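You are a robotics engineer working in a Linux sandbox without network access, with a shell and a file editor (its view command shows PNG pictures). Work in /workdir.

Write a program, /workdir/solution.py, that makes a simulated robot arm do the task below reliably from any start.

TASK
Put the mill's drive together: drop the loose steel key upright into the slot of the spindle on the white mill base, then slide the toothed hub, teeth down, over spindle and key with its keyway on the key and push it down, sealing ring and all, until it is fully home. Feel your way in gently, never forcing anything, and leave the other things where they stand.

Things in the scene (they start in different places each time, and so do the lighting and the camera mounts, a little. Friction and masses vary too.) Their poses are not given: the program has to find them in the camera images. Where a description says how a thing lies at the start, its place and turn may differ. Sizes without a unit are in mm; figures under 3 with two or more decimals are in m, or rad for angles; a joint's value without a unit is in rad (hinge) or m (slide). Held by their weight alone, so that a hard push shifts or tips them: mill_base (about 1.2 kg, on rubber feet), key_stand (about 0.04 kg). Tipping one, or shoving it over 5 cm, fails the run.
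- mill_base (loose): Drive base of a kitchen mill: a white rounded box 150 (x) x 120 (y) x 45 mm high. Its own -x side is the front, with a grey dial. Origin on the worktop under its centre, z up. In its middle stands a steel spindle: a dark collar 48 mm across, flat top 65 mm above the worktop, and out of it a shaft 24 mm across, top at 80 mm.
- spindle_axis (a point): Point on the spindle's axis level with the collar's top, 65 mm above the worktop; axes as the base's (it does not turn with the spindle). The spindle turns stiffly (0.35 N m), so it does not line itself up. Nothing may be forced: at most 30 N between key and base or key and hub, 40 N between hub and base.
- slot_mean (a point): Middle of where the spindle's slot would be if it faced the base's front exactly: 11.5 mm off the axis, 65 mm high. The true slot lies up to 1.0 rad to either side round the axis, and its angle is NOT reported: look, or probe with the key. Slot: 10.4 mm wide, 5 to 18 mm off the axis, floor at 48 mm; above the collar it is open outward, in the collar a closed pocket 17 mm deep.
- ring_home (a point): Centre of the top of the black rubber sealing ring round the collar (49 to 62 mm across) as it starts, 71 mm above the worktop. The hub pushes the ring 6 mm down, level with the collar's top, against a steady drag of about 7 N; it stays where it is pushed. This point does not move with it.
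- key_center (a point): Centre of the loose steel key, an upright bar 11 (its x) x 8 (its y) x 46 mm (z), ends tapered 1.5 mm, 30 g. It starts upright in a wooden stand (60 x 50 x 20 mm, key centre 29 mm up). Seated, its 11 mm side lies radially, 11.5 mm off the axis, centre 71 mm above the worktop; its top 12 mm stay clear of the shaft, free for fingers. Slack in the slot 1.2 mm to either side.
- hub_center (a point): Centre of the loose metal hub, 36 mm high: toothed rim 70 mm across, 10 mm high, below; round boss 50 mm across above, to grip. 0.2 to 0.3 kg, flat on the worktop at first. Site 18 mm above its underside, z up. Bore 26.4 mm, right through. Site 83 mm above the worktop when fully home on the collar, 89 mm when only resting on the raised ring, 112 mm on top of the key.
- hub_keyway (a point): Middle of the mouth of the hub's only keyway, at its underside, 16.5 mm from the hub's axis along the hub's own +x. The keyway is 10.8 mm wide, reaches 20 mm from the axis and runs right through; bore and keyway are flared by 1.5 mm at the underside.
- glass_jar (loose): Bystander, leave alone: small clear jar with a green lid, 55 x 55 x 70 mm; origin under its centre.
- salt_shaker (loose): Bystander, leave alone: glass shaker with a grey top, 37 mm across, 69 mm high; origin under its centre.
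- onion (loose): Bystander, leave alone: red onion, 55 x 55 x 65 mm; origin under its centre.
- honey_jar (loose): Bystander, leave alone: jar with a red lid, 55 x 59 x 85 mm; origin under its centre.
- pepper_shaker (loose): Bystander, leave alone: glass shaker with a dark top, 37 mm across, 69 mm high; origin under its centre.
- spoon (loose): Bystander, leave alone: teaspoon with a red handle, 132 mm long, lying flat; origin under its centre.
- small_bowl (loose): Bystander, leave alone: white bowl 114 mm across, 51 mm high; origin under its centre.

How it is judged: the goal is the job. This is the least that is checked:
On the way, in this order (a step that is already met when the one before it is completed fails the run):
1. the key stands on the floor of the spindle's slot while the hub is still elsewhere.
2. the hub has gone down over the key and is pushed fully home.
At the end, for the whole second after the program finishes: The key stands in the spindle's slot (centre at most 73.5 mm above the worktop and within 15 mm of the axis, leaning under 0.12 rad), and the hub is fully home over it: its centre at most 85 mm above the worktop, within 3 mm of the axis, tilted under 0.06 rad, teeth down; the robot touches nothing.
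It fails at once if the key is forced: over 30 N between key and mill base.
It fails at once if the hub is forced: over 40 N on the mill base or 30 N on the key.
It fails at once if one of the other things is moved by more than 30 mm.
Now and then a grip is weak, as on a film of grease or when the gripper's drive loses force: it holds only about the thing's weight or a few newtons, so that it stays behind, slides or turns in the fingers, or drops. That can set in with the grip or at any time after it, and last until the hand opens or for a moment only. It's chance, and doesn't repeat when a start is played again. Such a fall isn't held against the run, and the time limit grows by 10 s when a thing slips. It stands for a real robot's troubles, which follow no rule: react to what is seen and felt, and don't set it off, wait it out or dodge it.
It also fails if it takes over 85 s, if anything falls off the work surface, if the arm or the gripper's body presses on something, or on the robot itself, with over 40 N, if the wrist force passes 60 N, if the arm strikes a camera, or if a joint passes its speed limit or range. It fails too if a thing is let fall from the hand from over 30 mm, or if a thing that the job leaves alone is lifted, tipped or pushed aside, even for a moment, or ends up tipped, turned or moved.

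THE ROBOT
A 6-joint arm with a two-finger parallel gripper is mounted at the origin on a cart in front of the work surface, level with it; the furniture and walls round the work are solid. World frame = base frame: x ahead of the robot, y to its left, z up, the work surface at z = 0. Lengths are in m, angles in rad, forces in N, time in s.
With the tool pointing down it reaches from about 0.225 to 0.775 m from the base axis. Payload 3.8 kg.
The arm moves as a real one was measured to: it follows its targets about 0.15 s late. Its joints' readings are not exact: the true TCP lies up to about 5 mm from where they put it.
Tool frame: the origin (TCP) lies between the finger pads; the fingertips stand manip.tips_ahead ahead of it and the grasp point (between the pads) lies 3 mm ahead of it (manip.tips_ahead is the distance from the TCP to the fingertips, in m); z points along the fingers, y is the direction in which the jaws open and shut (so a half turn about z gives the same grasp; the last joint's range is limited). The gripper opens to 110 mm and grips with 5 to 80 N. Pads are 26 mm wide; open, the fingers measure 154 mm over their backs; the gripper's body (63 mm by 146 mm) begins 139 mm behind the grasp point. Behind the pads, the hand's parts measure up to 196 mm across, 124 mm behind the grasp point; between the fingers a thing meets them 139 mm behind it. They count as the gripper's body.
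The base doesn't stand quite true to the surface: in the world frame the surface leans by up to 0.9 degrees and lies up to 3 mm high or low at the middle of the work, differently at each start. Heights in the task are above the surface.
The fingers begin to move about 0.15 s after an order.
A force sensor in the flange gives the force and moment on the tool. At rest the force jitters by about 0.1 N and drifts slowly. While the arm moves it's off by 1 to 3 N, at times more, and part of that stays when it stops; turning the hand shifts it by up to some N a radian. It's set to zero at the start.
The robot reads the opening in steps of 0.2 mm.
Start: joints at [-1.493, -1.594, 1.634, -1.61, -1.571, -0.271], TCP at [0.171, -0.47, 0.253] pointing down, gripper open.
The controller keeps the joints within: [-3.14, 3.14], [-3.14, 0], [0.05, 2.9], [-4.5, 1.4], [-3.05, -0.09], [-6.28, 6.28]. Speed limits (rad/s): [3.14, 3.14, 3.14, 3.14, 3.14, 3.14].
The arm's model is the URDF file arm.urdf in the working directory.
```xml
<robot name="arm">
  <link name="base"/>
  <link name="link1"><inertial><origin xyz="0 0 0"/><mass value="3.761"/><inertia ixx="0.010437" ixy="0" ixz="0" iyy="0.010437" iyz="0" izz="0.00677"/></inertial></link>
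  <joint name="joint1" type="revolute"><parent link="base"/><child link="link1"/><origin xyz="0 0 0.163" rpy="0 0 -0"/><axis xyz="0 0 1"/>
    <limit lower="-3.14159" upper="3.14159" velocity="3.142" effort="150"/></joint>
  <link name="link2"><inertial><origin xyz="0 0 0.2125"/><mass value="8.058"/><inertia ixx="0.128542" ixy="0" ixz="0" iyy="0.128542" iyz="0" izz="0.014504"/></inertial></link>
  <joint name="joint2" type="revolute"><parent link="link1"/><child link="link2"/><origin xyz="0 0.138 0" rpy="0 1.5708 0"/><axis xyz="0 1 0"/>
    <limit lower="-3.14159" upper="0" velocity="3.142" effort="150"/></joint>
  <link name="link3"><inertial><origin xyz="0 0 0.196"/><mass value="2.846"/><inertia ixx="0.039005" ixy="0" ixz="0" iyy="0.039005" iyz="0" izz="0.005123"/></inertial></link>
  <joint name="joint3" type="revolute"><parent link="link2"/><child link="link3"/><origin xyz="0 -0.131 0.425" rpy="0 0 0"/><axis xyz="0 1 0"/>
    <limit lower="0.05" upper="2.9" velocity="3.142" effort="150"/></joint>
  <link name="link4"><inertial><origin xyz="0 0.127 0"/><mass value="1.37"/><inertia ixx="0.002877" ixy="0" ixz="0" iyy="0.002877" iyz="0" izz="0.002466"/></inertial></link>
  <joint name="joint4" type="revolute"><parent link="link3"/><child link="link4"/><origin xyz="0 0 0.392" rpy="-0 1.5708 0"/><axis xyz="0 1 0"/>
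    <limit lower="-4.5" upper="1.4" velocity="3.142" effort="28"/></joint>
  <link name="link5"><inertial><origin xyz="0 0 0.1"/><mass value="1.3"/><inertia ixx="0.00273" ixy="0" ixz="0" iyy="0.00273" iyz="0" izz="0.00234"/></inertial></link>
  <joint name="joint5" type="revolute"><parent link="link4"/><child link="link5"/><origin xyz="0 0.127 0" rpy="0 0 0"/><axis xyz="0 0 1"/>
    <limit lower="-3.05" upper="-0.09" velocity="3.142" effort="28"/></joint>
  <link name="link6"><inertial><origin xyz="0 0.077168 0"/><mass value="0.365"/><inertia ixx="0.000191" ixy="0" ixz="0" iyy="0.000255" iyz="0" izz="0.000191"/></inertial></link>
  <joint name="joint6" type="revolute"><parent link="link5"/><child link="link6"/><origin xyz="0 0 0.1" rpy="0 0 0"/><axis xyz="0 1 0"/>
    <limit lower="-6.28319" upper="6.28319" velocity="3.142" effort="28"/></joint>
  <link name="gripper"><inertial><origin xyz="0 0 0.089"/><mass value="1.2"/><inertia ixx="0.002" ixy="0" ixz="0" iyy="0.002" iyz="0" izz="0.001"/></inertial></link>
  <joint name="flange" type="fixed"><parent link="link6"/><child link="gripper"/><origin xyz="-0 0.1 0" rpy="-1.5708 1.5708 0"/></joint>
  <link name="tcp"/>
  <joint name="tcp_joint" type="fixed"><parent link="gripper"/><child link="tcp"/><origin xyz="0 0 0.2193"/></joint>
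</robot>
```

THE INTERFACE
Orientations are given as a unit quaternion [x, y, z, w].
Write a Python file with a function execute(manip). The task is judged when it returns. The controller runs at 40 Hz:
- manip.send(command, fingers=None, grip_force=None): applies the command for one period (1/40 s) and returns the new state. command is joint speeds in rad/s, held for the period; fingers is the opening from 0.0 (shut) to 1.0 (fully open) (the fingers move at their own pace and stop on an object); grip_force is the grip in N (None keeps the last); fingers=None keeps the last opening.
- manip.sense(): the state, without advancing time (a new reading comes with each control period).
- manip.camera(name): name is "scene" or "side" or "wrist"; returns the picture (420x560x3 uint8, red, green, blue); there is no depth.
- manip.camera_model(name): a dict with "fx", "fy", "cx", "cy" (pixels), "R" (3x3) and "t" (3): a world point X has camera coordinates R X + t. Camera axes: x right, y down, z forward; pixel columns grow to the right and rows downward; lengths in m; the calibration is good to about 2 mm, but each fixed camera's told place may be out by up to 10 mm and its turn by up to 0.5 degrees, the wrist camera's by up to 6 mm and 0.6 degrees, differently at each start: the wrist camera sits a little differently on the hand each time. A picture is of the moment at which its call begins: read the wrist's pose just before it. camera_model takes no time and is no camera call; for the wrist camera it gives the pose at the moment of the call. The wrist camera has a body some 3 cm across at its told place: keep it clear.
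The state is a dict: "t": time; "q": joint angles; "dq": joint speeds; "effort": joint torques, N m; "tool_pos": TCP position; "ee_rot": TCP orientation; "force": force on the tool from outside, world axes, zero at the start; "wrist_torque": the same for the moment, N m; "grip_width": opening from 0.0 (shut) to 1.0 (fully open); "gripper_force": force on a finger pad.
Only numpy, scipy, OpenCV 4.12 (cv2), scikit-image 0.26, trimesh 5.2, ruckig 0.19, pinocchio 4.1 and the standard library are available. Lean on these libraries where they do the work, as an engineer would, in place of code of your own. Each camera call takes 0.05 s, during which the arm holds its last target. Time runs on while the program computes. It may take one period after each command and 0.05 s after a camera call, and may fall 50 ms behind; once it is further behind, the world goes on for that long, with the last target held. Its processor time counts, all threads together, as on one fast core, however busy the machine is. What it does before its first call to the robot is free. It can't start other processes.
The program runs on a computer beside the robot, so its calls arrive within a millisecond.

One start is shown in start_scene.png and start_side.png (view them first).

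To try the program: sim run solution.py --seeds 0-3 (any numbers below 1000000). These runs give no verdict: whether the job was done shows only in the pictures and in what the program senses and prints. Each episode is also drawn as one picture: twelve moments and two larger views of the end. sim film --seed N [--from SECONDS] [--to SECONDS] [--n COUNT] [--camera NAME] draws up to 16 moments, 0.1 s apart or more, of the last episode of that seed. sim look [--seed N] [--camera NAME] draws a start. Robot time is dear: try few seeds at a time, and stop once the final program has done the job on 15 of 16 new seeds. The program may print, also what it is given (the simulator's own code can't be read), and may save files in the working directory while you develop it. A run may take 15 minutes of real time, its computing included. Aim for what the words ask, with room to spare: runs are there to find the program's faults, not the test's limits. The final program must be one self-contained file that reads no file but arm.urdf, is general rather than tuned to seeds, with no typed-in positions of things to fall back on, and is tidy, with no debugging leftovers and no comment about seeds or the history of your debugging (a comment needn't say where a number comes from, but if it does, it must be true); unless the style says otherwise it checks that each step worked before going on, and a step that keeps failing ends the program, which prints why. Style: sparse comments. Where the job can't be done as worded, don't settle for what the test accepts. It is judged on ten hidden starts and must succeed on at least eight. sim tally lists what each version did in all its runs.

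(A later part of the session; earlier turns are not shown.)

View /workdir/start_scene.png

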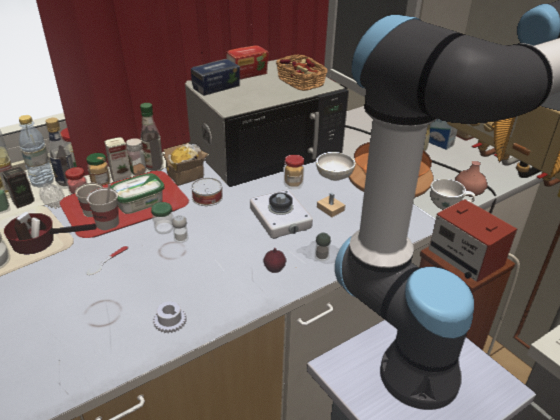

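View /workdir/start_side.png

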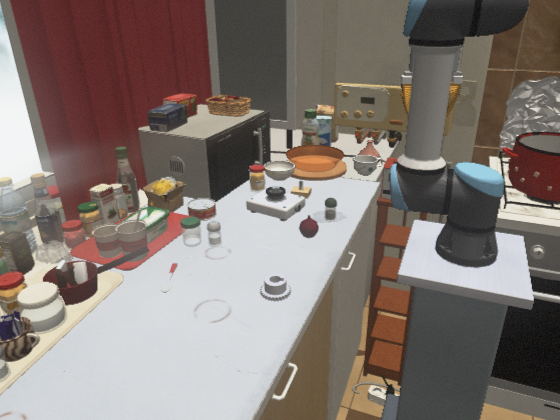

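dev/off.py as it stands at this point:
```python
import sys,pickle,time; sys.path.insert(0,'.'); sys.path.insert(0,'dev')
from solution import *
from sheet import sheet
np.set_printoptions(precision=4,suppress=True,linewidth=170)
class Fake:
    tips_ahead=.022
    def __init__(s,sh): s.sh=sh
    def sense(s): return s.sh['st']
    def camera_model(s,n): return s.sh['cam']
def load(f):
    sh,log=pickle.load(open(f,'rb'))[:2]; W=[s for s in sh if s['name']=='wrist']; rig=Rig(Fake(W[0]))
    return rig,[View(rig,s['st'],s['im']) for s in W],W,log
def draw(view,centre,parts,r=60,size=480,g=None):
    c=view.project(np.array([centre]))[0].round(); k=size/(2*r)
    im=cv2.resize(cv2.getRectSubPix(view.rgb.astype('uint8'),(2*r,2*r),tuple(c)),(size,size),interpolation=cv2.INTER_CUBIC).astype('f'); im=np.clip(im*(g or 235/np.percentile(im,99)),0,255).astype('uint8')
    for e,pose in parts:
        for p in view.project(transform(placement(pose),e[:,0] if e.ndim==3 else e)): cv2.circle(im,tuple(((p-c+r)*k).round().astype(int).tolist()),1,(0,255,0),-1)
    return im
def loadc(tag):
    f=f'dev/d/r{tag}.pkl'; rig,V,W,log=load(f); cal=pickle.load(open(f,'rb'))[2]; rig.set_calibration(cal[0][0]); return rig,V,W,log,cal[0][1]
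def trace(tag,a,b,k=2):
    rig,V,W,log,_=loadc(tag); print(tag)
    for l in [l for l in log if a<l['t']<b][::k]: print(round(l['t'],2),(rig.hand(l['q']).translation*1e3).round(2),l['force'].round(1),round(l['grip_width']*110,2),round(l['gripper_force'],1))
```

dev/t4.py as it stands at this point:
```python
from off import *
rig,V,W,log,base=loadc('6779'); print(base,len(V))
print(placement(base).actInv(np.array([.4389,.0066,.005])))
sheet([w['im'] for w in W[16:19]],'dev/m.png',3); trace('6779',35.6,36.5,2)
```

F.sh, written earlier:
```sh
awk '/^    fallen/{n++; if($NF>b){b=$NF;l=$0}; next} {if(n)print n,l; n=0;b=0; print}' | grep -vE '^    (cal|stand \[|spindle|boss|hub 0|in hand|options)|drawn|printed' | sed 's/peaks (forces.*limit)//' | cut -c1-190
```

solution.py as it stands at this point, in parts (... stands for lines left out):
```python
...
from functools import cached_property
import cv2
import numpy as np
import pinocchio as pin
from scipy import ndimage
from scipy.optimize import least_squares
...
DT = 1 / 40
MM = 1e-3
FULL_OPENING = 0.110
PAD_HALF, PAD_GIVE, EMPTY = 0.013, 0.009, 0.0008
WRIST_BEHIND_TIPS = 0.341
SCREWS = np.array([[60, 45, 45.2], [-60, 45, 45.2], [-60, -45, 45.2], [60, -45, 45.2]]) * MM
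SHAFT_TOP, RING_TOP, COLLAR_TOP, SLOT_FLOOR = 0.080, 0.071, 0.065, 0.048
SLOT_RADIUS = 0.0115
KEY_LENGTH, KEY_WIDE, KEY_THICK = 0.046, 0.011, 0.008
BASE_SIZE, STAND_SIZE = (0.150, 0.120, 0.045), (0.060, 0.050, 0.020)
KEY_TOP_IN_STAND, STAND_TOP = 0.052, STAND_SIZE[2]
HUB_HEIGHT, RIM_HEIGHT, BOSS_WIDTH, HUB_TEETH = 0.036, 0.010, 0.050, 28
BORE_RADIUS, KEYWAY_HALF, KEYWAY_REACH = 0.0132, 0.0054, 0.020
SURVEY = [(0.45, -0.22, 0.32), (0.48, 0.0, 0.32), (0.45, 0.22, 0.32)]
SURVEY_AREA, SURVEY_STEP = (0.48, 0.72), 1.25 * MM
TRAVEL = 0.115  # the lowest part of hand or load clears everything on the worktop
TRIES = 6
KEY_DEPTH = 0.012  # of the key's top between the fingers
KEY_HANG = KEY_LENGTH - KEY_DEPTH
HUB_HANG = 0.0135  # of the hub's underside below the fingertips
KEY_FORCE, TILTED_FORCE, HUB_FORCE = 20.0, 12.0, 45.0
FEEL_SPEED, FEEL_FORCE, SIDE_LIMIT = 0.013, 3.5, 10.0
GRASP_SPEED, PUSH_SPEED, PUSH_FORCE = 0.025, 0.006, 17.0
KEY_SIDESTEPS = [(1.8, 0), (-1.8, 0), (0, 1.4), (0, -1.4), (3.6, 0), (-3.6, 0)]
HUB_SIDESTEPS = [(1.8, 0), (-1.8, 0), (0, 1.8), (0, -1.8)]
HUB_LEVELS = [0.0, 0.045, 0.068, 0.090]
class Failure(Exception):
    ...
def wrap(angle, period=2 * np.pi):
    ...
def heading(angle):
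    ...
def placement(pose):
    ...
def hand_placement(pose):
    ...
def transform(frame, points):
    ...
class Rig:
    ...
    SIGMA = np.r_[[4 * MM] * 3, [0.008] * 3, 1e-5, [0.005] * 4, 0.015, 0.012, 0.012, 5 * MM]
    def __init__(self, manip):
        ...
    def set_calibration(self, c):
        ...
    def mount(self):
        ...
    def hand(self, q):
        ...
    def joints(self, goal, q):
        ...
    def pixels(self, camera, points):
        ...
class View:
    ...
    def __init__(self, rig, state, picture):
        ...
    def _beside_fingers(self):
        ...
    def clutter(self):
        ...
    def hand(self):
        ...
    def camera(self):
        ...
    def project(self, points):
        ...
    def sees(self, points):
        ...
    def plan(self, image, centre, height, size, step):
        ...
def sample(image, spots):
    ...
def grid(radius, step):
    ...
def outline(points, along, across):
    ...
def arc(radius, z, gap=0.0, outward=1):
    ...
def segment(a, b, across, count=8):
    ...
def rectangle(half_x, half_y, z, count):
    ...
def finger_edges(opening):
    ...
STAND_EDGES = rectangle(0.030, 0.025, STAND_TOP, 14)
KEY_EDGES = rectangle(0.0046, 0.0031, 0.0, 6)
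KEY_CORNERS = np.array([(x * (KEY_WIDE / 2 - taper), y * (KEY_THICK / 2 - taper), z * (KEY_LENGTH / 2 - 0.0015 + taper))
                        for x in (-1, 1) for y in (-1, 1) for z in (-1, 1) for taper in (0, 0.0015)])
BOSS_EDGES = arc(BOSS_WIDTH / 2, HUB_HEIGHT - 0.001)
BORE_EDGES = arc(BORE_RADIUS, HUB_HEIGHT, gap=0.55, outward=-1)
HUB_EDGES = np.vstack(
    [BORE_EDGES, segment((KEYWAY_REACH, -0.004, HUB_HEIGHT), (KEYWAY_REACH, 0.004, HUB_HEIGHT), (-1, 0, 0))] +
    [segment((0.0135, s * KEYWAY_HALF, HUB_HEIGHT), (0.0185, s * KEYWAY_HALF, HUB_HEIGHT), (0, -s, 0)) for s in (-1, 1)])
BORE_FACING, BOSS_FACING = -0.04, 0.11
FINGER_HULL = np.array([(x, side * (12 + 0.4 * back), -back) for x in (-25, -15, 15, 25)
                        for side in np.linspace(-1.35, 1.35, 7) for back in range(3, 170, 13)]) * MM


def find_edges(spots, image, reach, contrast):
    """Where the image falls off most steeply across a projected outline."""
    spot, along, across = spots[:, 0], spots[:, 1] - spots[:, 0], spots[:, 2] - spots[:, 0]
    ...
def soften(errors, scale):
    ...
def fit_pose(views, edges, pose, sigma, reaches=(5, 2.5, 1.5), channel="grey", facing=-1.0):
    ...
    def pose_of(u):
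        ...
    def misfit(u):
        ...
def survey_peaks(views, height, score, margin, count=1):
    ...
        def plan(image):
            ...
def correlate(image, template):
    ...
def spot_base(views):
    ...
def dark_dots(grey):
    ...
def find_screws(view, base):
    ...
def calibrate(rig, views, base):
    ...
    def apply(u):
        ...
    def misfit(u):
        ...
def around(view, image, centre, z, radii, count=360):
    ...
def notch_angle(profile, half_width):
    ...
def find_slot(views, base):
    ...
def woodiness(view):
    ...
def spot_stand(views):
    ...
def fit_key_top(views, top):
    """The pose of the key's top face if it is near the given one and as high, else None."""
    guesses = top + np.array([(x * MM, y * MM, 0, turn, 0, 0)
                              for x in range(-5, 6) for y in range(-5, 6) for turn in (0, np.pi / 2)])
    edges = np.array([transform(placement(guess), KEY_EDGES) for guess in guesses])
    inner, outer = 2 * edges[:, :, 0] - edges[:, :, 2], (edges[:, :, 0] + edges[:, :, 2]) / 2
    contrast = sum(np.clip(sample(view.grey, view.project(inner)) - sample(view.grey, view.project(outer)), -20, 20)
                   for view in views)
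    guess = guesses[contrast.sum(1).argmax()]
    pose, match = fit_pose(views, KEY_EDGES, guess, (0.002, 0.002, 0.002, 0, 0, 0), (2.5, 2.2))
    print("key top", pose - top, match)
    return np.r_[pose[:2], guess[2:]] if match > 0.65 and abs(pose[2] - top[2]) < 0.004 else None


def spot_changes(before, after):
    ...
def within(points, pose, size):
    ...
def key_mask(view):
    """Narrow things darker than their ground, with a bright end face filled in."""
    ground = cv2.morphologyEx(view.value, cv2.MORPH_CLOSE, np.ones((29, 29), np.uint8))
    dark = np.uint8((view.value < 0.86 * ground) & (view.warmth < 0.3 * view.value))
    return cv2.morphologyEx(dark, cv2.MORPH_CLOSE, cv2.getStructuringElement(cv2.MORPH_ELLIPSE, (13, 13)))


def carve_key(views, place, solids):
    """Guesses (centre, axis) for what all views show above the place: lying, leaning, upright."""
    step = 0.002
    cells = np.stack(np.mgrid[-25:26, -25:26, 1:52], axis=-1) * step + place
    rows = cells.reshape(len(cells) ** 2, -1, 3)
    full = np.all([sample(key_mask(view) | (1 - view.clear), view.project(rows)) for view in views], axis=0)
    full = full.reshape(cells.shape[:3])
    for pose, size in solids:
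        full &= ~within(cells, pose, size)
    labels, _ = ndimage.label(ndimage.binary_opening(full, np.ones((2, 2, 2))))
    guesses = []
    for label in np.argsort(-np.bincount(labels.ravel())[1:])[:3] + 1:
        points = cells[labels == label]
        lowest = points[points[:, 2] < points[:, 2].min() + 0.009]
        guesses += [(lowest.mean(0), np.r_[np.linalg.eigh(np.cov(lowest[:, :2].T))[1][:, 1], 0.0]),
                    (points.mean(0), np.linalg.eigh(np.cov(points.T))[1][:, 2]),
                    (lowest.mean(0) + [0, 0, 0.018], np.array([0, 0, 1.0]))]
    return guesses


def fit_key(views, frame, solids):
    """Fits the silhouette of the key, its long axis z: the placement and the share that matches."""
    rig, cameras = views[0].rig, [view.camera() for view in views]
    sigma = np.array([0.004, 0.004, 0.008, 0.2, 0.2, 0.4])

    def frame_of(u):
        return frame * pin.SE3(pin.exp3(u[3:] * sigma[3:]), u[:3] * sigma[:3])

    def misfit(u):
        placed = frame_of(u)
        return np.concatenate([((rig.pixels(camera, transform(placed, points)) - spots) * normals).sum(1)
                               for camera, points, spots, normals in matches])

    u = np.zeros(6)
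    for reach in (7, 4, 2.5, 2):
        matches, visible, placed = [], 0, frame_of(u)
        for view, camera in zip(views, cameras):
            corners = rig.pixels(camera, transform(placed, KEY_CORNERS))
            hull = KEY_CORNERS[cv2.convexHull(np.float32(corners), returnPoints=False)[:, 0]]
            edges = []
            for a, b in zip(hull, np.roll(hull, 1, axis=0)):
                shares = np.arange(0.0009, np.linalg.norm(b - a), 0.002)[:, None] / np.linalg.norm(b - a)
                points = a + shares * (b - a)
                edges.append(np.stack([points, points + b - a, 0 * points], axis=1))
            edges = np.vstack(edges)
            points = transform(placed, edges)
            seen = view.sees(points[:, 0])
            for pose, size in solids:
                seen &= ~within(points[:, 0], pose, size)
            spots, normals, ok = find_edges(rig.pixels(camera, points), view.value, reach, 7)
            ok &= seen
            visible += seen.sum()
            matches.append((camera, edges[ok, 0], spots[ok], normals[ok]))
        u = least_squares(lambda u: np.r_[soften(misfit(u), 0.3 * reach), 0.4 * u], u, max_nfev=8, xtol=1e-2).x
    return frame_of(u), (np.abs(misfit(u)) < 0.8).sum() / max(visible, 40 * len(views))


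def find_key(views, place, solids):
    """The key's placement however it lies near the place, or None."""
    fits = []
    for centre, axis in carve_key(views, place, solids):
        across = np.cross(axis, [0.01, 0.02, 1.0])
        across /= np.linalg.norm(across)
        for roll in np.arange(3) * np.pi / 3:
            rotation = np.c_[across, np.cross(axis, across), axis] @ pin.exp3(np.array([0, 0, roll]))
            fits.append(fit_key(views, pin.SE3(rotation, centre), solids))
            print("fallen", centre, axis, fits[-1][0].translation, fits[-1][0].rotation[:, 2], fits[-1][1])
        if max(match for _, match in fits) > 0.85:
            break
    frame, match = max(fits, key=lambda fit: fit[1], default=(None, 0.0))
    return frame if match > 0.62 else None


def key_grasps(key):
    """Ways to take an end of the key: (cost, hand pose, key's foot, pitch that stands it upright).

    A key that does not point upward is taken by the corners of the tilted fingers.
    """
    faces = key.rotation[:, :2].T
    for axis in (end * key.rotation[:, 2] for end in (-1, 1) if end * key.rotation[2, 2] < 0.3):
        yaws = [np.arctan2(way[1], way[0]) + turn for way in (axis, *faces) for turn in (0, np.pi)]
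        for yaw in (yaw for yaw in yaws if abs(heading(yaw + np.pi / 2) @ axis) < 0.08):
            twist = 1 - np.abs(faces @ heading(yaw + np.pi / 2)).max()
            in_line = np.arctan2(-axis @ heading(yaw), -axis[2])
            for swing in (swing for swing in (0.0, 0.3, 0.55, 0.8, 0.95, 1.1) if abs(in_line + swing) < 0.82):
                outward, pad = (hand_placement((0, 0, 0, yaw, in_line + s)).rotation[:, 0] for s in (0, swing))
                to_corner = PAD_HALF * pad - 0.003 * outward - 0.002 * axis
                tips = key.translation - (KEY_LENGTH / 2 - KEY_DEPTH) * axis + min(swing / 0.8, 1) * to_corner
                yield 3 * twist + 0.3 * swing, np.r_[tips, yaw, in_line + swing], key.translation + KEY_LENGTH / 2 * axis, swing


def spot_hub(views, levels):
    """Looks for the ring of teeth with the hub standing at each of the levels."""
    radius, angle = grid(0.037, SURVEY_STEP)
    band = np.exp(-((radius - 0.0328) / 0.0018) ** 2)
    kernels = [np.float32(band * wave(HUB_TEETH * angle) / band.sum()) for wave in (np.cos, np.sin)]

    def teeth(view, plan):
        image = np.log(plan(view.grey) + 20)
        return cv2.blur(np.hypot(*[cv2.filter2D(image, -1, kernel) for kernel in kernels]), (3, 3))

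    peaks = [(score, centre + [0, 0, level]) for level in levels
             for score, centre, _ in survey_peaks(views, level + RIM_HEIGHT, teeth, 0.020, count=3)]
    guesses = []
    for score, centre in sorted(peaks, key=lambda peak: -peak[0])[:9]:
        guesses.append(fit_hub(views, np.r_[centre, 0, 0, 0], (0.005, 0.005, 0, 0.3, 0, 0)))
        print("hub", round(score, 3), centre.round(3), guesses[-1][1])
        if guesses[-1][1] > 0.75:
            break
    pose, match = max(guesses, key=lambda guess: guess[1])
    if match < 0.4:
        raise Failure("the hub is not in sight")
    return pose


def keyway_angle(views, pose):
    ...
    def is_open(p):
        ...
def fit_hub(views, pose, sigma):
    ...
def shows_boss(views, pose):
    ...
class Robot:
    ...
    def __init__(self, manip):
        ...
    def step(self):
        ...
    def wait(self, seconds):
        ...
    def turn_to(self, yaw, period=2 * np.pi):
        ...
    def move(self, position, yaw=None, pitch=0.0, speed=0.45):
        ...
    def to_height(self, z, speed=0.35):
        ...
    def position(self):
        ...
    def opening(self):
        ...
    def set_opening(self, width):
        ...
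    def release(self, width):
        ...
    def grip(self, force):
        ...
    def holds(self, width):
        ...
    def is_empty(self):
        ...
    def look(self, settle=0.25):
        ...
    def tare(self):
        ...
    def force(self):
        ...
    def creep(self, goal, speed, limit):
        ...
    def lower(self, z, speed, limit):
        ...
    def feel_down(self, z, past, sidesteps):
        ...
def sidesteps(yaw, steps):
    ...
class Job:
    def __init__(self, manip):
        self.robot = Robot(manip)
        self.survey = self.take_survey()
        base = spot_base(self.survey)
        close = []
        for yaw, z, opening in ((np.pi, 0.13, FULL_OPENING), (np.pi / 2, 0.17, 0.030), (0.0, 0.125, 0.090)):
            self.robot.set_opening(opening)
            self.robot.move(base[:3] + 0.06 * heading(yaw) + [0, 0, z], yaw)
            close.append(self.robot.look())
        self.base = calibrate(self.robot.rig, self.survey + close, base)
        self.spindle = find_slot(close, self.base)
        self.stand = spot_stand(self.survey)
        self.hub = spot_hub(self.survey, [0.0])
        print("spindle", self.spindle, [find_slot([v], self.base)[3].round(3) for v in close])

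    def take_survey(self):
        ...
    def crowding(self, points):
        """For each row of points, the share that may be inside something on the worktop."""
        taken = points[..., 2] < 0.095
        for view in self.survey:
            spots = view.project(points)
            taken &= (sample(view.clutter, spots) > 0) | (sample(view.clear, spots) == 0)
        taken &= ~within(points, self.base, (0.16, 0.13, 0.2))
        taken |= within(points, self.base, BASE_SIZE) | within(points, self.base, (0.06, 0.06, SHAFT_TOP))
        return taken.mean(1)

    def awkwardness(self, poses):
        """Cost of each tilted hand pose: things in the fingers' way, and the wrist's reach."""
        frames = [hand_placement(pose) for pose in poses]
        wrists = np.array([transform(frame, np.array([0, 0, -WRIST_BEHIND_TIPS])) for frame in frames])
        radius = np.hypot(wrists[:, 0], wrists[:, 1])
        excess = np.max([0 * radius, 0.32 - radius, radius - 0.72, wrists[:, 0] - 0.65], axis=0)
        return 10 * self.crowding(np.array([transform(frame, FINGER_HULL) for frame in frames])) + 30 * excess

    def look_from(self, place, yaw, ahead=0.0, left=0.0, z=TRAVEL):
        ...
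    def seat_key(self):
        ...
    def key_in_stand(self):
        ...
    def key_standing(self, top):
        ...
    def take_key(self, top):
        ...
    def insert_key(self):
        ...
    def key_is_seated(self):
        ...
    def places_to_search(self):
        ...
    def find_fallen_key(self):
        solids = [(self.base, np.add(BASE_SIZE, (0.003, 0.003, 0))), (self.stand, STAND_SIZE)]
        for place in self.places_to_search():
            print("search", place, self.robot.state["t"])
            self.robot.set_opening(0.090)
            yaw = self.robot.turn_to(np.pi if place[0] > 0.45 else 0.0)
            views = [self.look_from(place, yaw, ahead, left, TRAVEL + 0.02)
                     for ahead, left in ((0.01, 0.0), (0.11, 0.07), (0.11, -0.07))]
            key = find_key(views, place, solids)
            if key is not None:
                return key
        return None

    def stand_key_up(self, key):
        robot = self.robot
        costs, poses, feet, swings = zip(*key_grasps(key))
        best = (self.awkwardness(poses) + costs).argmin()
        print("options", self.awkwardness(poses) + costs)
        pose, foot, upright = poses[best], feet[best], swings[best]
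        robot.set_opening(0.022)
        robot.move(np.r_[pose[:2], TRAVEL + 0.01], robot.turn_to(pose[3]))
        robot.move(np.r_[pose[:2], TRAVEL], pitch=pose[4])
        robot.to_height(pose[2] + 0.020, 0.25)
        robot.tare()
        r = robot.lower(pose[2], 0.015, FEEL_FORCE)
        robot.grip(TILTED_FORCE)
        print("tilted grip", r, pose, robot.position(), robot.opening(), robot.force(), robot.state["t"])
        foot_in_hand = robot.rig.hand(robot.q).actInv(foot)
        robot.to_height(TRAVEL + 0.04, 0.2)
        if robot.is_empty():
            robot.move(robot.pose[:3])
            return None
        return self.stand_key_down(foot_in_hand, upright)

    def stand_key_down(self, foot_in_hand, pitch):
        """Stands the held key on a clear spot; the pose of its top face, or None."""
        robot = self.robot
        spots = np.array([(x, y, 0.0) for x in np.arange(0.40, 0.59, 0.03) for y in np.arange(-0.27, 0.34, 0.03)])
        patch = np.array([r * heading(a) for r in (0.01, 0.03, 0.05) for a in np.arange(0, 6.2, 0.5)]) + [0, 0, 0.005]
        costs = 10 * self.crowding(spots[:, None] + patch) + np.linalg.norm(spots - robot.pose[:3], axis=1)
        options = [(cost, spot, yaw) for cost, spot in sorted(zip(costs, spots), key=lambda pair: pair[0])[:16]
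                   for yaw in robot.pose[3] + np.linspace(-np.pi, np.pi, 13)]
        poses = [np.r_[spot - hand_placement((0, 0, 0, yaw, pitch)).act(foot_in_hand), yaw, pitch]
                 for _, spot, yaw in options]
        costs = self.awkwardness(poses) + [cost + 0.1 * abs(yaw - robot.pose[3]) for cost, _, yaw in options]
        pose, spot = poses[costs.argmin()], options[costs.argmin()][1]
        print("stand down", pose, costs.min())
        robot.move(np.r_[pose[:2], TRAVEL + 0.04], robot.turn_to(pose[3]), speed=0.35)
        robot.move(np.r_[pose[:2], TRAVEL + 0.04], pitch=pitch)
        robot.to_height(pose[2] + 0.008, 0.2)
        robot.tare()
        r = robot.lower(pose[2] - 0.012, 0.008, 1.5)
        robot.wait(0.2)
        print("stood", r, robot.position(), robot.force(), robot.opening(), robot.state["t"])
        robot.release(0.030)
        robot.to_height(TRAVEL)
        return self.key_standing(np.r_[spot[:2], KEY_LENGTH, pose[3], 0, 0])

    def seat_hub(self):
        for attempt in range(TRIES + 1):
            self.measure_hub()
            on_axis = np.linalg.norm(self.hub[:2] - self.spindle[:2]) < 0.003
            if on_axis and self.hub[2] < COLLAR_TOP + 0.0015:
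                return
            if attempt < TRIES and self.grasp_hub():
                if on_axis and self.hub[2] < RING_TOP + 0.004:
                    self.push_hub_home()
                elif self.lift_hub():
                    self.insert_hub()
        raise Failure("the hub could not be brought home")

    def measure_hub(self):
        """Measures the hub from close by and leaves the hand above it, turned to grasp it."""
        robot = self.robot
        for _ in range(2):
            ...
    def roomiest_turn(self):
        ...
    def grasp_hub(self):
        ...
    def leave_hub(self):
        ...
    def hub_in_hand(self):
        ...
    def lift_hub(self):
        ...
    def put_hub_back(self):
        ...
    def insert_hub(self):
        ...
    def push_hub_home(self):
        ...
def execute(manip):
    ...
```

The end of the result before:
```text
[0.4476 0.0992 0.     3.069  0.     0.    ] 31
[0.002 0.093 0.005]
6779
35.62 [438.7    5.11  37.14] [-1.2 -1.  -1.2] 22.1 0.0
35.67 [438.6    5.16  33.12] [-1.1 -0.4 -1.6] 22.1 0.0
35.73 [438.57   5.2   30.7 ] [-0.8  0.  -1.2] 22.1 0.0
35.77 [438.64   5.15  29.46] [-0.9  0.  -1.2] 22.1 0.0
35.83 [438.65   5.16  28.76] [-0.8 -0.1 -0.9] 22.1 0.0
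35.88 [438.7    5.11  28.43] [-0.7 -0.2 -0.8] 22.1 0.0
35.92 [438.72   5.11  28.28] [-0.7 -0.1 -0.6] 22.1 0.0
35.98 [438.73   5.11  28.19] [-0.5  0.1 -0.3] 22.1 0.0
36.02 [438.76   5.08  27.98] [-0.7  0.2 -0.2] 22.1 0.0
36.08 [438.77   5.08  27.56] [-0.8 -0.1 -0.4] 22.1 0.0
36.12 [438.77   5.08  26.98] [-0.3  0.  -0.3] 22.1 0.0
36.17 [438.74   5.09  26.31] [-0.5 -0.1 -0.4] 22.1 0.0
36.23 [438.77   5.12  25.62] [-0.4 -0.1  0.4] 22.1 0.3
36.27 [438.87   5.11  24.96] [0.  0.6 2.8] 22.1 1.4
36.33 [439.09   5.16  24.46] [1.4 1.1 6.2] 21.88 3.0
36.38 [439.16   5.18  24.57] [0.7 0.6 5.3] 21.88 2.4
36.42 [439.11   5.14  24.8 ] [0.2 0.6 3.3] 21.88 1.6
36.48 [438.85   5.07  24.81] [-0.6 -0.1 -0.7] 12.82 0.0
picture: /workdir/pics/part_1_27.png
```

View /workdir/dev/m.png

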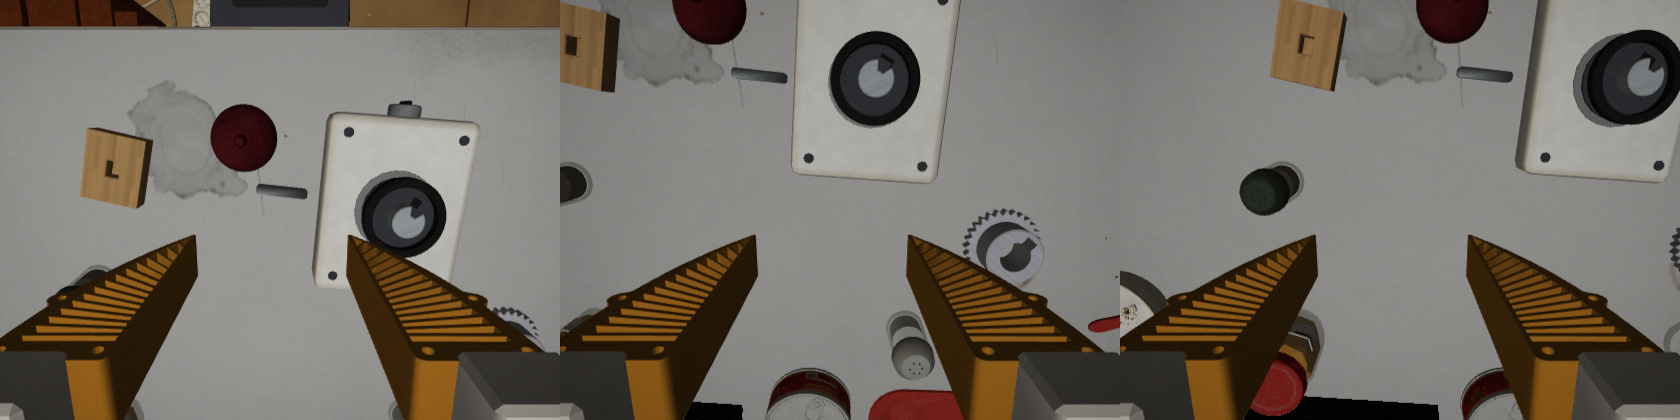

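```bash
cd /workdir; python3 - <<'E'
s=open('solution.py').read()
def rep(a,b,n=1):
    global s
    assert s.count(a)>=1,a
    s=s.replace(a,b)
a=s.index("def key_grasps"); b=s.index("def spot_hub")
s=s[:a]+'''def key_grasps(key):
    """Ways to take the key: (cost, hand pose, swing), swing being the pitch that stands it upright.

    A key that does not point upward is taken at one end by the corners of the tilted
    fingers. A swing of None is a plain grasp, good only for moving it somewhere roomier.
    """
    faces = key.rotation[:, :2].T
    for axis in (end * key.rotation[:, 2] for end in (-1, 1) if end * key.rotation[2, 2] < 0.3):
        yaws = [np.arctan2(way[1], way[0]) + turn for way in (axis, *faces) for turn in (0, np.pi)]
        for yaw in (yaw for yaw in yaws if abs(heading(yaw + np.pi / 2) @ axis) < 0.08):
            twist = 1 - np.abs(faces @ heading(yaw + np.pi / 2)).max()
            in_line = np.arctan2(-axis @ heading(yaw), -axis[2])
            for swing in (swing for swing in (0.0, 0.3, 0.55, 0.8, 0.95, 1.1) if abs(in_line + swing) < 0.82):
                outward, pad = (hand_placement((0, 0, 0, yaw, in_line + s)).rotation[:, 0] for s in (0, swing))
                to_corner = PAD_HALF * pad - 0.003 * outward - 0.002 * axis
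                tips = key.translation - (KEY_LENGTH / 2 - KEY_DEPTH) * axis + min(swing / 0.8, 1) * to_corner
                yield 3 * twist + 0.3 * swing, np.r_[tips, yaw, in_line + swing], swing
        if abs(axis[2]) < 0.3:
            for along in (0.0, 0.008, 0.016, 0.024):
                yield 0.4 + 5 * along, np.r_[key.translation + along * axis - [0, 0, 0.003], yaws[0], 0.0], None


'''+s[b:]
a=s.index("    def stand_key_up"); b=s.index("    def seat_hub")
s=s[:a]+'''    def stand_key_up(self, key):
        """Picks up a fallen key and stands it on the worktop; the pose of its top face, or None."""
        robot = self.robot
        for may_move in (True, False):
            costs, poses, swings = zip(*(grasp for grasp in key_grasps(key) if may_move or grasp[2] is not None))
            costs = self.awkwardness(poses) + costs
            pose, swing = poses[costs.argmin()], swings[costs.argmin()]
            print("options", costs, swing)
            robot.set_opening(0.019)
            robot.move(np.r_[pose[:2], TRAVEL + 0.01], robot.turn_to(pose[3]))
            robot.move(np.r_[pose[:2], TRAVEL], pitch=pose[4])
            robot.to_height(pose[2] + 0.020, 0.25)
            robot.tare()
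            r = robot.lower(pose[2], 0.018, 2.0)
            robot.grip(TILTED_FORCE)
            print("tilted grip", r, pose, robot.position(), robot.opening(), robot.force(), robot.state["t"])
            hand = robot.rig.hand(robot.q)
            robot.to_height(TRAVEL + 0.04, 0.2)
            if robot.is_empty():
                robot.move(robot.pose[:3])
                return None
            if swing is not None:
                ends = transform(hand.actInv(key), np.array([[0, 0, -1], [0, 0, 1]]) * KEY_LENGTH / 2)
                return self.stand_key_down(ends[ends[:, 2].argmax()], swing)
            underside = hand.actInv(key.translation - [0, 0, 0.005])
            key = self.set_key_down(underside, 0.0, KEY_ROOM[1]) * hand.actInv(key)
        return None

    def stand_key_down(self, foot, pitch):
        hand = self.set_key_down(foot, pitch, KEY_ROOM[0])
        return self.key_standing(np.r_[hand.act(foot)[:2], KEY_LENGTH, self.robot.pose[3], 0, 0])

    def set_key_down(self, foot, pitch, room):
        """Sets the foot (in the hand's frame) on a clear spot; the hand's placement on letting go."""
        robot = self.robot
        spots = np.array([(x, y, 0.0) for x in np.arange(0.40, 0.59, 0.03) for y in np.arange(-0.27, 0.34, 0.03)])
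        patch = np.array([share * room * heading(a) for share in (0.2, 0.6, 1.0) for a in np.arange(0, 6.2, 0.4)])
        costs = 10 * self.crowding(spots[:, None] + patch + [0, 0, 0.005]) + np.linalg.norm(spots - robot.pose[:3], axis=1)
        turns = np.linspace(-np.pi, np.pi, 13)
        options = [(costs[k] + 0.1 * abs(turn), spots[k], robot.pose[3] + turn) for k in costs.argsort()[:16] for turn in turns]
        poses = [np.r_[spot - hand_placement((0, 0, 0, yaw, pitch)).act(foot), yaw, pitch] for _, spot, yaw in options]
        costs = self.awkwardness(poses) + [cost for cost, _, _ in options]
        pose = poses[costs.argmin()]
        print("set down", pose, costs.min())
        robot.move(np.r_[pose[:2], TRAVEL + 0.04], robot.turn_to(pose[3]), speed=0.35)
        robot.move(robot.pose[:3], pitch=pitch)
        robot.to_height(pose[2] + 0.008, 0.2)
        robot.tare()
        r = robot.lower(pose[2] - 0.012, 0.008, 1.5)
        robot.wait(0.2)
        print("stood", r, robot.position(), robot.force(), robot.opening(), robot.state["t"])
        hand = robot.rig.hand(robot.q)
        robot.release(0.024)
        robot.to_height(TRAVEL)
        return hand

'''+s[b:]
s=s.replace("KEY_ROOM[1]","0.08").replace("KEY_ROOM[0]","0.05")
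open('solution.py','w').write(s)
E
cat > dev/t11.py <<'E'
from off import *
rig,V,W,log,base=loadc('6779')
v=V[16]; C=v.camera(); d=C.rotation@np.r_[(np.array([243,137])-rig.centre)/rig.focal,1]; o=C.translation+d*(.03-C.translation[2])/d[2]; print('onion',o)
H=hand_placement([0.4387,0.0051,0.0254,1.4675,-0.4831]); l=H.actInv(o); print('in hand frame',l)
J=Job.__new__(Job); J.survey=V[:3]; J.base=base
st=spot_stand(V[:3]); k=find_key(V[16:19],np.array([.4434,0,0]),[(base,BASE_SIZE),(st,STAND_SIZE)])
c,p,sw=zip(*key_grasps(k)); 
for a,b,e,f in zip(J.awkwardness(p),c,p,sw): print(round(a,2),round(b,2),e,f)
E
python3 dev/t11.py | grep -v fallen
```

```text
onion [ 0.3894 -0.0248  0.03  ]
in hand frame [-0.0287 -0.0459 -0.0203]
stand [np.float64(1.0)]
1.95 0.24 [ 0.4393  0.0101  0.0114 -1.6744 -0.7577] 0.8
1.18 0.29 [ 0.4391  0.0089  0.0098 -1.6744 -0.6077] 0.95
0.99 0.33 [ 0.439   0.0079  0.0082 -1.6744 -0.4577] 1.1
0.69 0.4 [ 0.4389  0.0065  0.0022 -1.6744  0.    ] None
1.07 0.44 [ 0.4381 -0.0014  0.0021 -1.6744  0.    ] None
1.21 0.48 [ 0.4372 -0.0094  0.002  -1.6744  0.    ] None
1.1 0.52 [ 0.4364 -0.0173  0.0019 -1.6744  0.    ] None
1.32 0.24 [ 0.4385  0.0028  0.0113  1.4672 -0.7839] 0.8
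1.02 0.29 [ 0.4386  0.0041  0.0098  1.4672 -0.6339] 0.95
0.74 0.33 [ 0.4387  0.0051  0.0081  1.4672 -0.4839] 1.1
0.69 0.4 [0.4389 0.0065 0.0022 1.4672 0.    ] None
0.63 0.44 [0.4397 0.0145 0.0024 1.4672 0.    ] None
0.96 0.48 [0.4405 0.0225 0.0025 1.4672 0.    ] None
1.79 0.52 [0.4414 0.0304 0.0026 1.4672 0.    ] None
```

```bash
cd /workdir; python3 - <<'E'
s=open('solution.py').read()
def rep(a,b,n=1):
    global s
    assert s.count(a)>=1,a
    s=s.replace(a,b)
rep("        self.base = calibrate(self.robot.rig, self.survey + close, base)","        self.views = self.survey + close\n        self.base = calibrate(self.robot.rig, self.views, base)")
rep("        for view in self.survey:\n            spots","        for view in self.views:\n            spots")
rep("            key = find_key(views, place, solids)\n","            self.views += views\n            key = find_key(views, place, solids)\n")
rep("return 10 * self.crowding(np.array([transform(frame, FINGER_HULL) for frame in frames])) + 30 * excess","return 20 * self.crowding(np.array([transform(frame, FINGER_HULL) for frame in frames])) + 50 * excess")
rep("side * (12 + 0.4 * back)","side * (14 + 0.4 * back)")
open('solution.py','w').write(s)
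E
sed -i 's/J.survey=V\[:3\]/J.views=V[:6]+V[16:19]/' dev/t11.py; python3 dev/t11.py | grep -v fallen | tail -14
cat solution.py dev/dropkey.py dev/wrap.py > dev/run.py; sim run dev/run.py --seeds 27,30,31 | bash dev/F.sh
```

```text
3.79 0.24 [ 0.4393  0.0101  0.0114 -1.6744 -0.7577] 0.8
2.09 0.29 [ 0.4391  0.0089  0.0098 -1.6744 -0.6077] 0.95
1.1 0.33 [ 0.439   0.0079  0.0082 -1.6744 -0.4577] 1.1
1.04 0.4 [ 0.4389  0.0065  0.0022 -1.6744  0.    ] None
1.43 0.44 [ 0.4381 -0.0014  0.0021 -1.6744  0.    ] None
1.65 0.48 [ 0.4372 -0.0094  0.002  -1.6744  0.    ] None
1.37 0.52 [ 0.4364 -0.0173  0.0019 -1.6744  0.    ] None
1.76 0.24 [ 0.4385  0.0028  0.0113  1.4672 -0.7839] 0.8
1.59 0.29 [ 0.4386  0.0041  0.0098  1.4672 -0.6339] 0.95
1.04 0.33 [ 0.4387  0.0051  0.0081  1.4672 -0.4839] 1.1
1.04 0.4 [0.4389 0.0065 0.0022 1.4672 0.    ] None
1.15 0.44 [0.4397 0.0145 0.0024 1.4672 0.    ] None
1.65 0.48 [0.4405 0.0225 0.0025 1.4672 0.    ] None
3.08 0.52 [0.4414 0.0304 0.0026 1.4672 0.    ] None
seed 27: ran (60.17 s, 0.47 s of it while the program computed)
  : {'wrist_N': 17.77, 'joint_speed': 0.71}
    key top [-0.0001  0.     -0.0006  0.      0.      0.    ] 1.0
    grip 0.005524886877828055 20.000118899624795 11.8083
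    drop at distance 0.12
    key top [0.0053 0.0044 0.0003 0.     0.     0.    ] 0.2708333333333333
    search [0.4335 0.0482 0.    ] 15.3083
12     fallen [0.4393 0.0114 0.0058] [-0.2899  0.9571  0.    ] [0.441  0.0042 0.004 ] [-0.2035  0.9791 -0.0044] 0.9
    tilted grip True [ 0.4417  0.0006  0.01    1.7757 -0.7664] [0.4417 0.0006 0.0101] 0.008397828054298643 [-0.1956 -0.0655  1.5487] 23.5083
    set down [ 0.5188 -0.0241  0.0267  1.7757  0.8   ] 0.17631478905790407
    stood False [ 0.5189 -0.0241  0.028 ] [-0.17   -0.0912  1.4831] 0.008397828054298643 29.3333
    key top [-0.0008  0.0009 -0.0012  1.5708  0.      0.    ] 1.0
    grip 0.005524886877828055 20.00012297881767 35.6833
    key in True 0.04867226111728111 [-0.5481  0.2063  6.7841] 0.005524886877828055 41.7333
    key top [ 0.0002 -0.0002 -0.0006  0.      0.      0.    ] 1.0
    hub [0.5904 0.226  0.0006 2.4143 0.     0.    ] 0.9789473684210527 -1.1102230246251565e-16 47.0833
    grip 0.04663004524886878 45.00025767187253 [-0.7953 -0.497   1.1903] 49.7083
    home False 0.06549411013310186 [-7.836  -0.3496 18.3799] 56.3083
    hub [0.4475 0.0988 0.0655 2.6036 0.     0.    ] 1.0 -0.0 58.7583
    done: the key is seated and the hub is home
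    tag 6779 end 58.8083
seed 30: ran (37.67 s, 1.02 s of it while the program computed)
  : {'wrist_N': 2.88, 'joint_speed': 0.74}
    key top [-0.0003 -0.0001 -0.0006  0.      0.      0.    ] 1.0
    grip 0.005524886877828055 20.00006139278412 12.7167
    drop at distance 0.12
    key top [ 0.0045 -0.0053  0.0002  0.      0.      0.    ] 0.2916666666666667
    search [0.4479 0.0089 0.    ] 17.1417
27     fallen [0.4415 0.0382 0.0234] [0. 0. 1.] [0.4452 0.0382 0.0193] [ 0.0816 -0.0913  0.9925] 0.5208333333333334
    search [0.4477 0.0355 0.    ] 25.1
18     fallen [0.4421 0.0365 0.0235] [0. 0. 1.] [ 0.4436  0.0324 -0.0001] [ 0.0861 -0.0114  0.9962] 0.5625
    search [0.4022 0.3956 0.    ] 29.7
    key top [ 0.0045 -0.0051  0.0002  0.      0.      0.    ] 0.2916666666666667
    stopped: the key is lost from sight
    tag 3260 end 36.3667
seed 31: ran (63.57 s, 0.44 s of it while the program computed)
  : {'wrist_N': 19.11, 'joint_speed': 0.71}
    key top [-0.0001  0.0001 -0.0006  0.      0.      0.    ] 1.0
    grip 0.005524886877828055 20.00001232372597 11.7667
    drop at distance 0.12
    key top [ 0.0047  0.0055 -0.      0.      0.      0.    ] 0.25
    search [ 0.51   -0.0602  0.    ] 15.0417
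12     fallen [ 0.5086 -0.0957  0.0059] [0.4004 0.9164 0.    ] [ 0.5072 -0.1002  0.0041] [ 0.4223  0.9057 -0.037 ] 0.9052631578947369
    tilted grip True [ 0.5062 -0.1023  0.0087  1.1345 -0.5838] [ 0.5063 -0.1023  0.0087] 0.008397828054298643 [-0.0601  0.6633  0.9568] 25.2667
    set down [ 0.4319 -0.1459  0.0254  1.1345  0.95  ] 0.17920265609286065
    stood False [ 0.432  -0.1459  0.0274] [-0.3124  0.2761  2.1312] 0.008397828054298643 31.0667
    key top [ 0.      0.0015 -0.0031  1.5708  0.      0.    ] 1.0
    grip 0.005524886877828055 20.000029981601983 37.6417
    key in True 0.048269908892314584 [-0.3982 -0.2929  4.8534] 0.005524886877828055 43.7417
    key top [ 0.      0.     -0.0004  0.      0.      0.    ] 1.0
    hub [0.5701 0.2756 0.0004 3.5215 0.     0.    ] 0.9587628865979382 0.29999999999999993 50.0417
    grip 0.04663004524886878 44.999689143151045 [-0.1884  0.122   1.0713] 52.6667
    home False 0.06524350384347244 [-7.4516  1.6169 18.1202] 59.6667
    hub [0.4968 0.0016 0.0653 2.7164 0.     0.    ] 1.0 -0.0 62.1417
    done: the key is seated and the hub is home
    tag 4765 end 62.1917
3 run
```

```bash
cd /workdir; cat > dev/t4.py <<'E'
from off import *
rig,V,W,log,base=loadc('3260'); print(base,len(V)); c=np.array([.4445,.037,.025]); print(placement(base).actInv(c))
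ims=[draw(v,c,[],45,400) for v in V[10:13]+V[16:19]]
for v in V[16:19]:
    q=v.project(c[None])[0].round(); ims.append(cv2.resize(cv2.getRectSubPix(key_mask(v)*255,(90,90),tuple(q)),(400,400))[...,None].repeat(3,2))
sheet(ims,'dev/m.png',3)
st=spot_stand(V[:3]); find_key(V[16:19],np.array([.4477,.0355,0]),[(base,BASE_SIZE),(st,STAND_SIZE)])
E
python3 dev/t4.py
```

View /workdir/dev/m.png

```text
[ 0.4651 -0.0508  0.      0.036   0.      0.    ] 24
[-0.0175  0.0885  0.025 ]
stand [np.float64(1.0)]
fallen [0.4422 0.0365 0.0055] [-0.1621  0.9868  0.    ] [0.4441 0.0336 0.0055] [-0.0133  0.9999 -0.0037] 0.42473118279569894
fallen [0.4422 0.0365 0.0055] [-0.1621  0.9868  0.    ] [ 0.4437  0.0343 -0.0002] [-0.0116  0.9998  0.0165] 0.44086021505376344
fallen [0.4422 0.0365 0.0055] [-0.1621  0.9868  0.    ] [0.444  0.0336 0.0054] [-0.0129  0.9999  0.003 ] 0.42473118279569894
fallen [0.4419 0.0359 0.0093] [ 0.1228 -0.927   0.3545] [0.4438 0.0342 0.001 ] [ 0.0102 -0.9997  0.0234] 0.4708994708994709
fallen [0.4419 0.0359 0.0093] [ 0.1228 -0.927   0.3545] [0.4441 0.0336 0.0057] [ 0.0137 -0.9996  0.0253] 0.42473118279569894
fallen [0.4419 0.0359 0.0093] [ 0.1228 -0.927   0.3545] [ 0.4437  0.0313 -0.0009] [ 0.0592 -0.8338  0.5489] 0.36787564766839376
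fallen [0.4422 0.0365 0.0235] [0. 0. 1.] [0.4453 0.0367 0.0217] [0.072  0.0848 0.9938] 0.53125
fallen [0.4422 0.0365 0.0235] [0. 0. 1.] [ 0.4435  0.032  -0.003 ] [0.0691 0.0306 0.9971] 0.5572916666666666
fallen [0.4422 0.0365 0.0235] [0. 0. 1.] [ 0.4432  0.0327 -0.0041] [ 0.0803 -0.0375  0.9961] 0.6145833333333334
fallen [ 0.403  -0.0008  0.0495] [-0.0197  0.9998  0.    ] [0.404  0.0051 0.0522] [-0.0434  0.697  -0.7157] 0.10119047619047619
fallen [ 0.403  -0.0008  0.0495] [-0.0197  0.9998  0.    ] [0.4021 0.0023 0.0494] [-0.2527  0.9074 -0.3358] 0.11409395973154363
fallen [ 0.403  -0.0008  0.0495] [-0.0197  0.9998  0.    ] [ 0.4002 -0.0011  0.0387] [-0.2232  0.9663 -0.128 ] 0.09166666666666666
fallen [ 0.4026 -0.0005  0.0531] [-0.1358  0.1186  0.9836] [0.4071 0.0003 0.0568] [-0.049   0.4493  0.892 ] 0.1721311475409836
fallen [ 0.4026 -0.0005  0.0531] [-0.1358  0.1186  0.9836] [ 0.4069 -0.0025  0.0513] [0.0036 0.4835 0.8753] 0.15447154471544716
fallen [ 0.4026 -0.0005  0.0531] [-0.1358  0.1186  0.9836] [0.4012 0.0014 0.0423] [-0.0683 -0.1607  0.9846] 0.21666666666666667
fallen [ 0.403  -0.0008  0.0675] [0. 0. 1.] [0.4046 0.0007 0.0637] [-0.1373 -0.0958  0.9859] 0.15827338129496402
fallen [ 0.403  -0.0008  0.0675] [0. 0. 1.] [ 0.4055 -0.0015  0.0556] [-0.0644 -0.1333  0.989 ] 0.24166666666666667
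fallen [ 0.403  -0.0008  0.0675] [0. 0. 1.] [0.4068 0.0003 0.0422] [-0.2897 -0.1407  0.9467] 0.3
```

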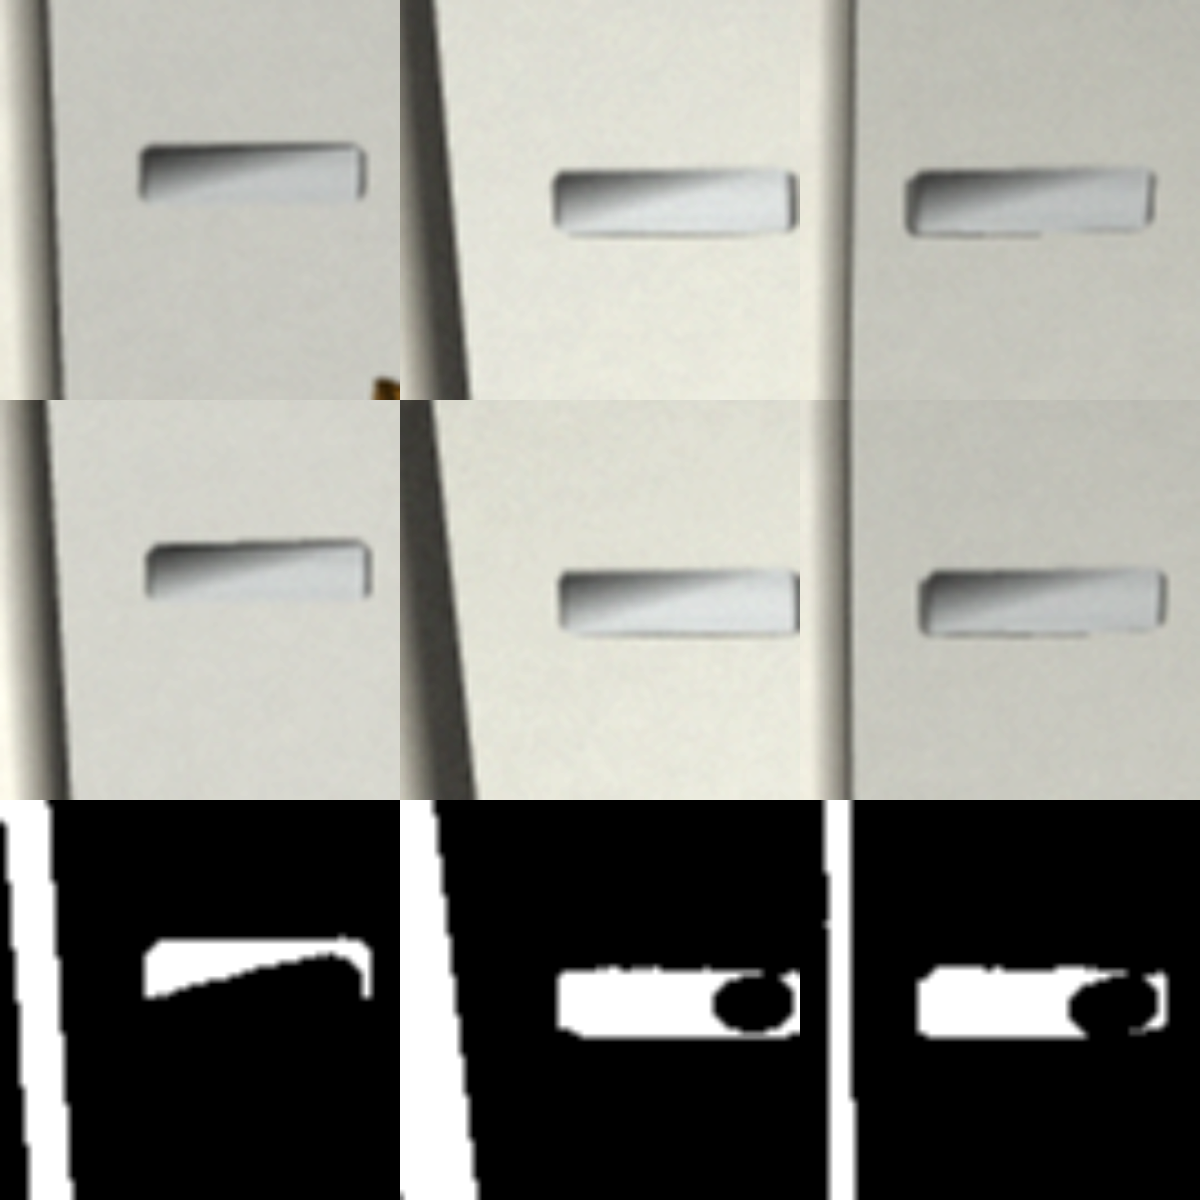

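```bash
cd /workdir; python3 - <<'E'
s=open('solution.py').read()
def rep(a,b,n=1):
    global s
    assert s.count(a)>=1,a
    s=s.replace(a,b)
rep("view.value < 0.86 * ground","view.value < 0.88 * ground")
rep("cv2.MORPH_ELLIPSE, (13, 13)","cv2.MORPH_ELLIPSE, (19, 19)")
rep("with a bright end face filled in","with their bright faces filled in")
rep('''        guesses += [(lowest.mean(0), np.r_[np.linalg.eigh(np.cov(lowest[:, :2].T))[1][:, 1], 0.0]),
                    (points.mean(0), np.linalg.eigh(np.cov(points.T))[1][:, 2]),
                    (lowest.mean(0) + [0, 0, 0.018], np.array([0, 0, 1.0]))]
''','''        level = np.r_[np.linalg.eigh(np.cov(lowest[:, :2].T))[1][:, 1], 0.0]
        guesses += [(lowest.mean(0), level), (points.mean(0), np.linalg.eigh(np.cov(points.T))[1][:, 2]),
                    (lowest.mean(0) + [0, 0, 0.018], np.array([0, 0, 1.0])),
                    (lowest.mean(0) + 0.009 * level, level), (lowest.mean(0) - 0.009 * level, level)]
''')
rep('''    return frame_of(u), (np.abs(misfit(u)) < 0.8).sum() / max(visible, 40 * len(views))''',
'''    above_worktop = transform(frame_of(u), KEY_CORNERS)[:, 2].min() > -0.0035
    return frame_of(u), above_worktop * (np.abs(misfit(u)) < 0.8).sum() / max(visible, 40 * len(views))''')
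rep("for _, match in fits) > 0.85:","for _, match in fits) > 0.8:")
rep("return frame if match > 0.62","return frame if match > 0.6")
rep("and abs(pose[2] - top[2]) < 0.004","and -0.006 < pose[2] - top[2] < 0.003")
rep('''        for may_move in (True, False):
            costs, poses, swings = zip(*(grasp for grasp in key_grasps(key) if may_move or grasp[2] is not None))
            costs = self.awkwardness(poses) + costs
''','''        plain_bias = 0.0
        for _ in range(3):
            costs, poses, swings = zip(*key_grasps(key))
            costs = self.awkwardness(poses) + costs + [plain_bias * (swing is None) for swing in swings]
''')
rep("            r = robot.lower(pose[2], 0.018, 2.0)\n","            reached = robot.lower(pose[2], 0.018, 2.0)\n")
rep('"tilted grip", r,','"tilted grip", reached,')
rep('''                robot.move(robot.pose[:3])
                return None
            if swing is not None:
''','''                robot.move(robot.pose[:3])
                if reached or swing is None:
                    break
                plain_bias = -100.0
            elif swing is None:
                underside = hand.actInv(key.translation - [0, 0, 0.005])
                key = self.set_key_down(underside, 0.0, 0.08) * hand.actInv(key)
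                plain_bias = 100.0
            else:
''')
rep('''            underside = hand.actInv(key.translation - [0, 0, 0.005])
            key = self.set_key_down(underside, 0.0, 0.08) * hand.actInv(key)
        return None''','''        return None''')
open('solution.py','w').write(s)
E
cat > dev/t12.py <<'E'
from off import *
import io,contextlib
for tag,cl,p in (('3260',[10,11,12],[.4479,.0089,0]),('3260',[16,17,18],[.4477,.0355,0]),('1308',[10,11,12],[.497,-.0072,0]),('8037',[10,11,12],[.3826,-.1934,0]),('6779',[10,11,12],[.4335,.0482,0]),('7251',[10,11,12],[.4236,-.1357,0]),('8793',[10,11,12],[.4869,-.1025,0]),('4765',[10,11,12],[.51,-.0602,0]),('5191',[13,14],[.549,.072,0]),('3260',[19,20,21],[.4022,.3956,0]),('3260',[3,4,5],[.465,-.05,0])):
    rig,V,W,log,base=loadc(tag)
    with contextlib.redirect_stdout(io.StringIO()) as o:
        st=spot_stand(V[:3]); t=time.process_time(); k=find_key([V[i] for i in cl],np.array(p),[(base,np.add(BASE_SIZE,(.003,.003,0))),(st,STAND_SIZE)])
    m=[float(l.split()[-1]) for l in o.getvalue().splitlines() if l.startswith('fallen')]
    print(tag,len(m),round(max(m,default=0),2),None if k is None else (k.translation,k.rotation[:,2]),round(time.process_time()-t,2))
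E
python3 dev/t12.py
```

```text
3260 27 0.84 (array([0.4436, 0.0489, 0.0024]), array([-0.0233,  0.9991,  0.0368])) 1.08
3260 3 0.81 (array([0.4436, 0.0486, 0.0026]), array([-0.0219,  0.9997, -0.0069])) 0.17
1308 9 0.8 (array([ 0.5022, -0.0593,  0.0246]), array([-0.0041,  0.002 ,  1.    ])) 0.41
8037 6 0.8 (array([ 0.3846, -0.1909,  0.0292]), array([-0.0736, -0.2552, -0.9641])) 0.26
6779 18 0.9 (array([0.441 , 0.0042, 0.004 ]), array([-0.2046,  0.9789, -0.0016])) 0.79
7251 6 0.9 (array([ 0.4229, -0.1362,  0.03  ]), array([-0.02  ,  0.0085,  0.9998])) 0.29
8793 3 0.89 (array([ 0.4624, -0.0715,  0.0044]), array([ 0.4336,  0.9011, -0.0056])) 0.18
4765 18 0.91 (array([ 0.5072, -0.1003,  0.0041]), array([ 0.4225,  0.9056, -0.0373])) 0.73
5191 3 0.88 (array([0.5481, 0.0709, 0.0058]), array([-0.3926,  0.9194, -0.0241])) 0.15
3260 0 0 None 0.05
3260 45 0.36 None 1.55
```

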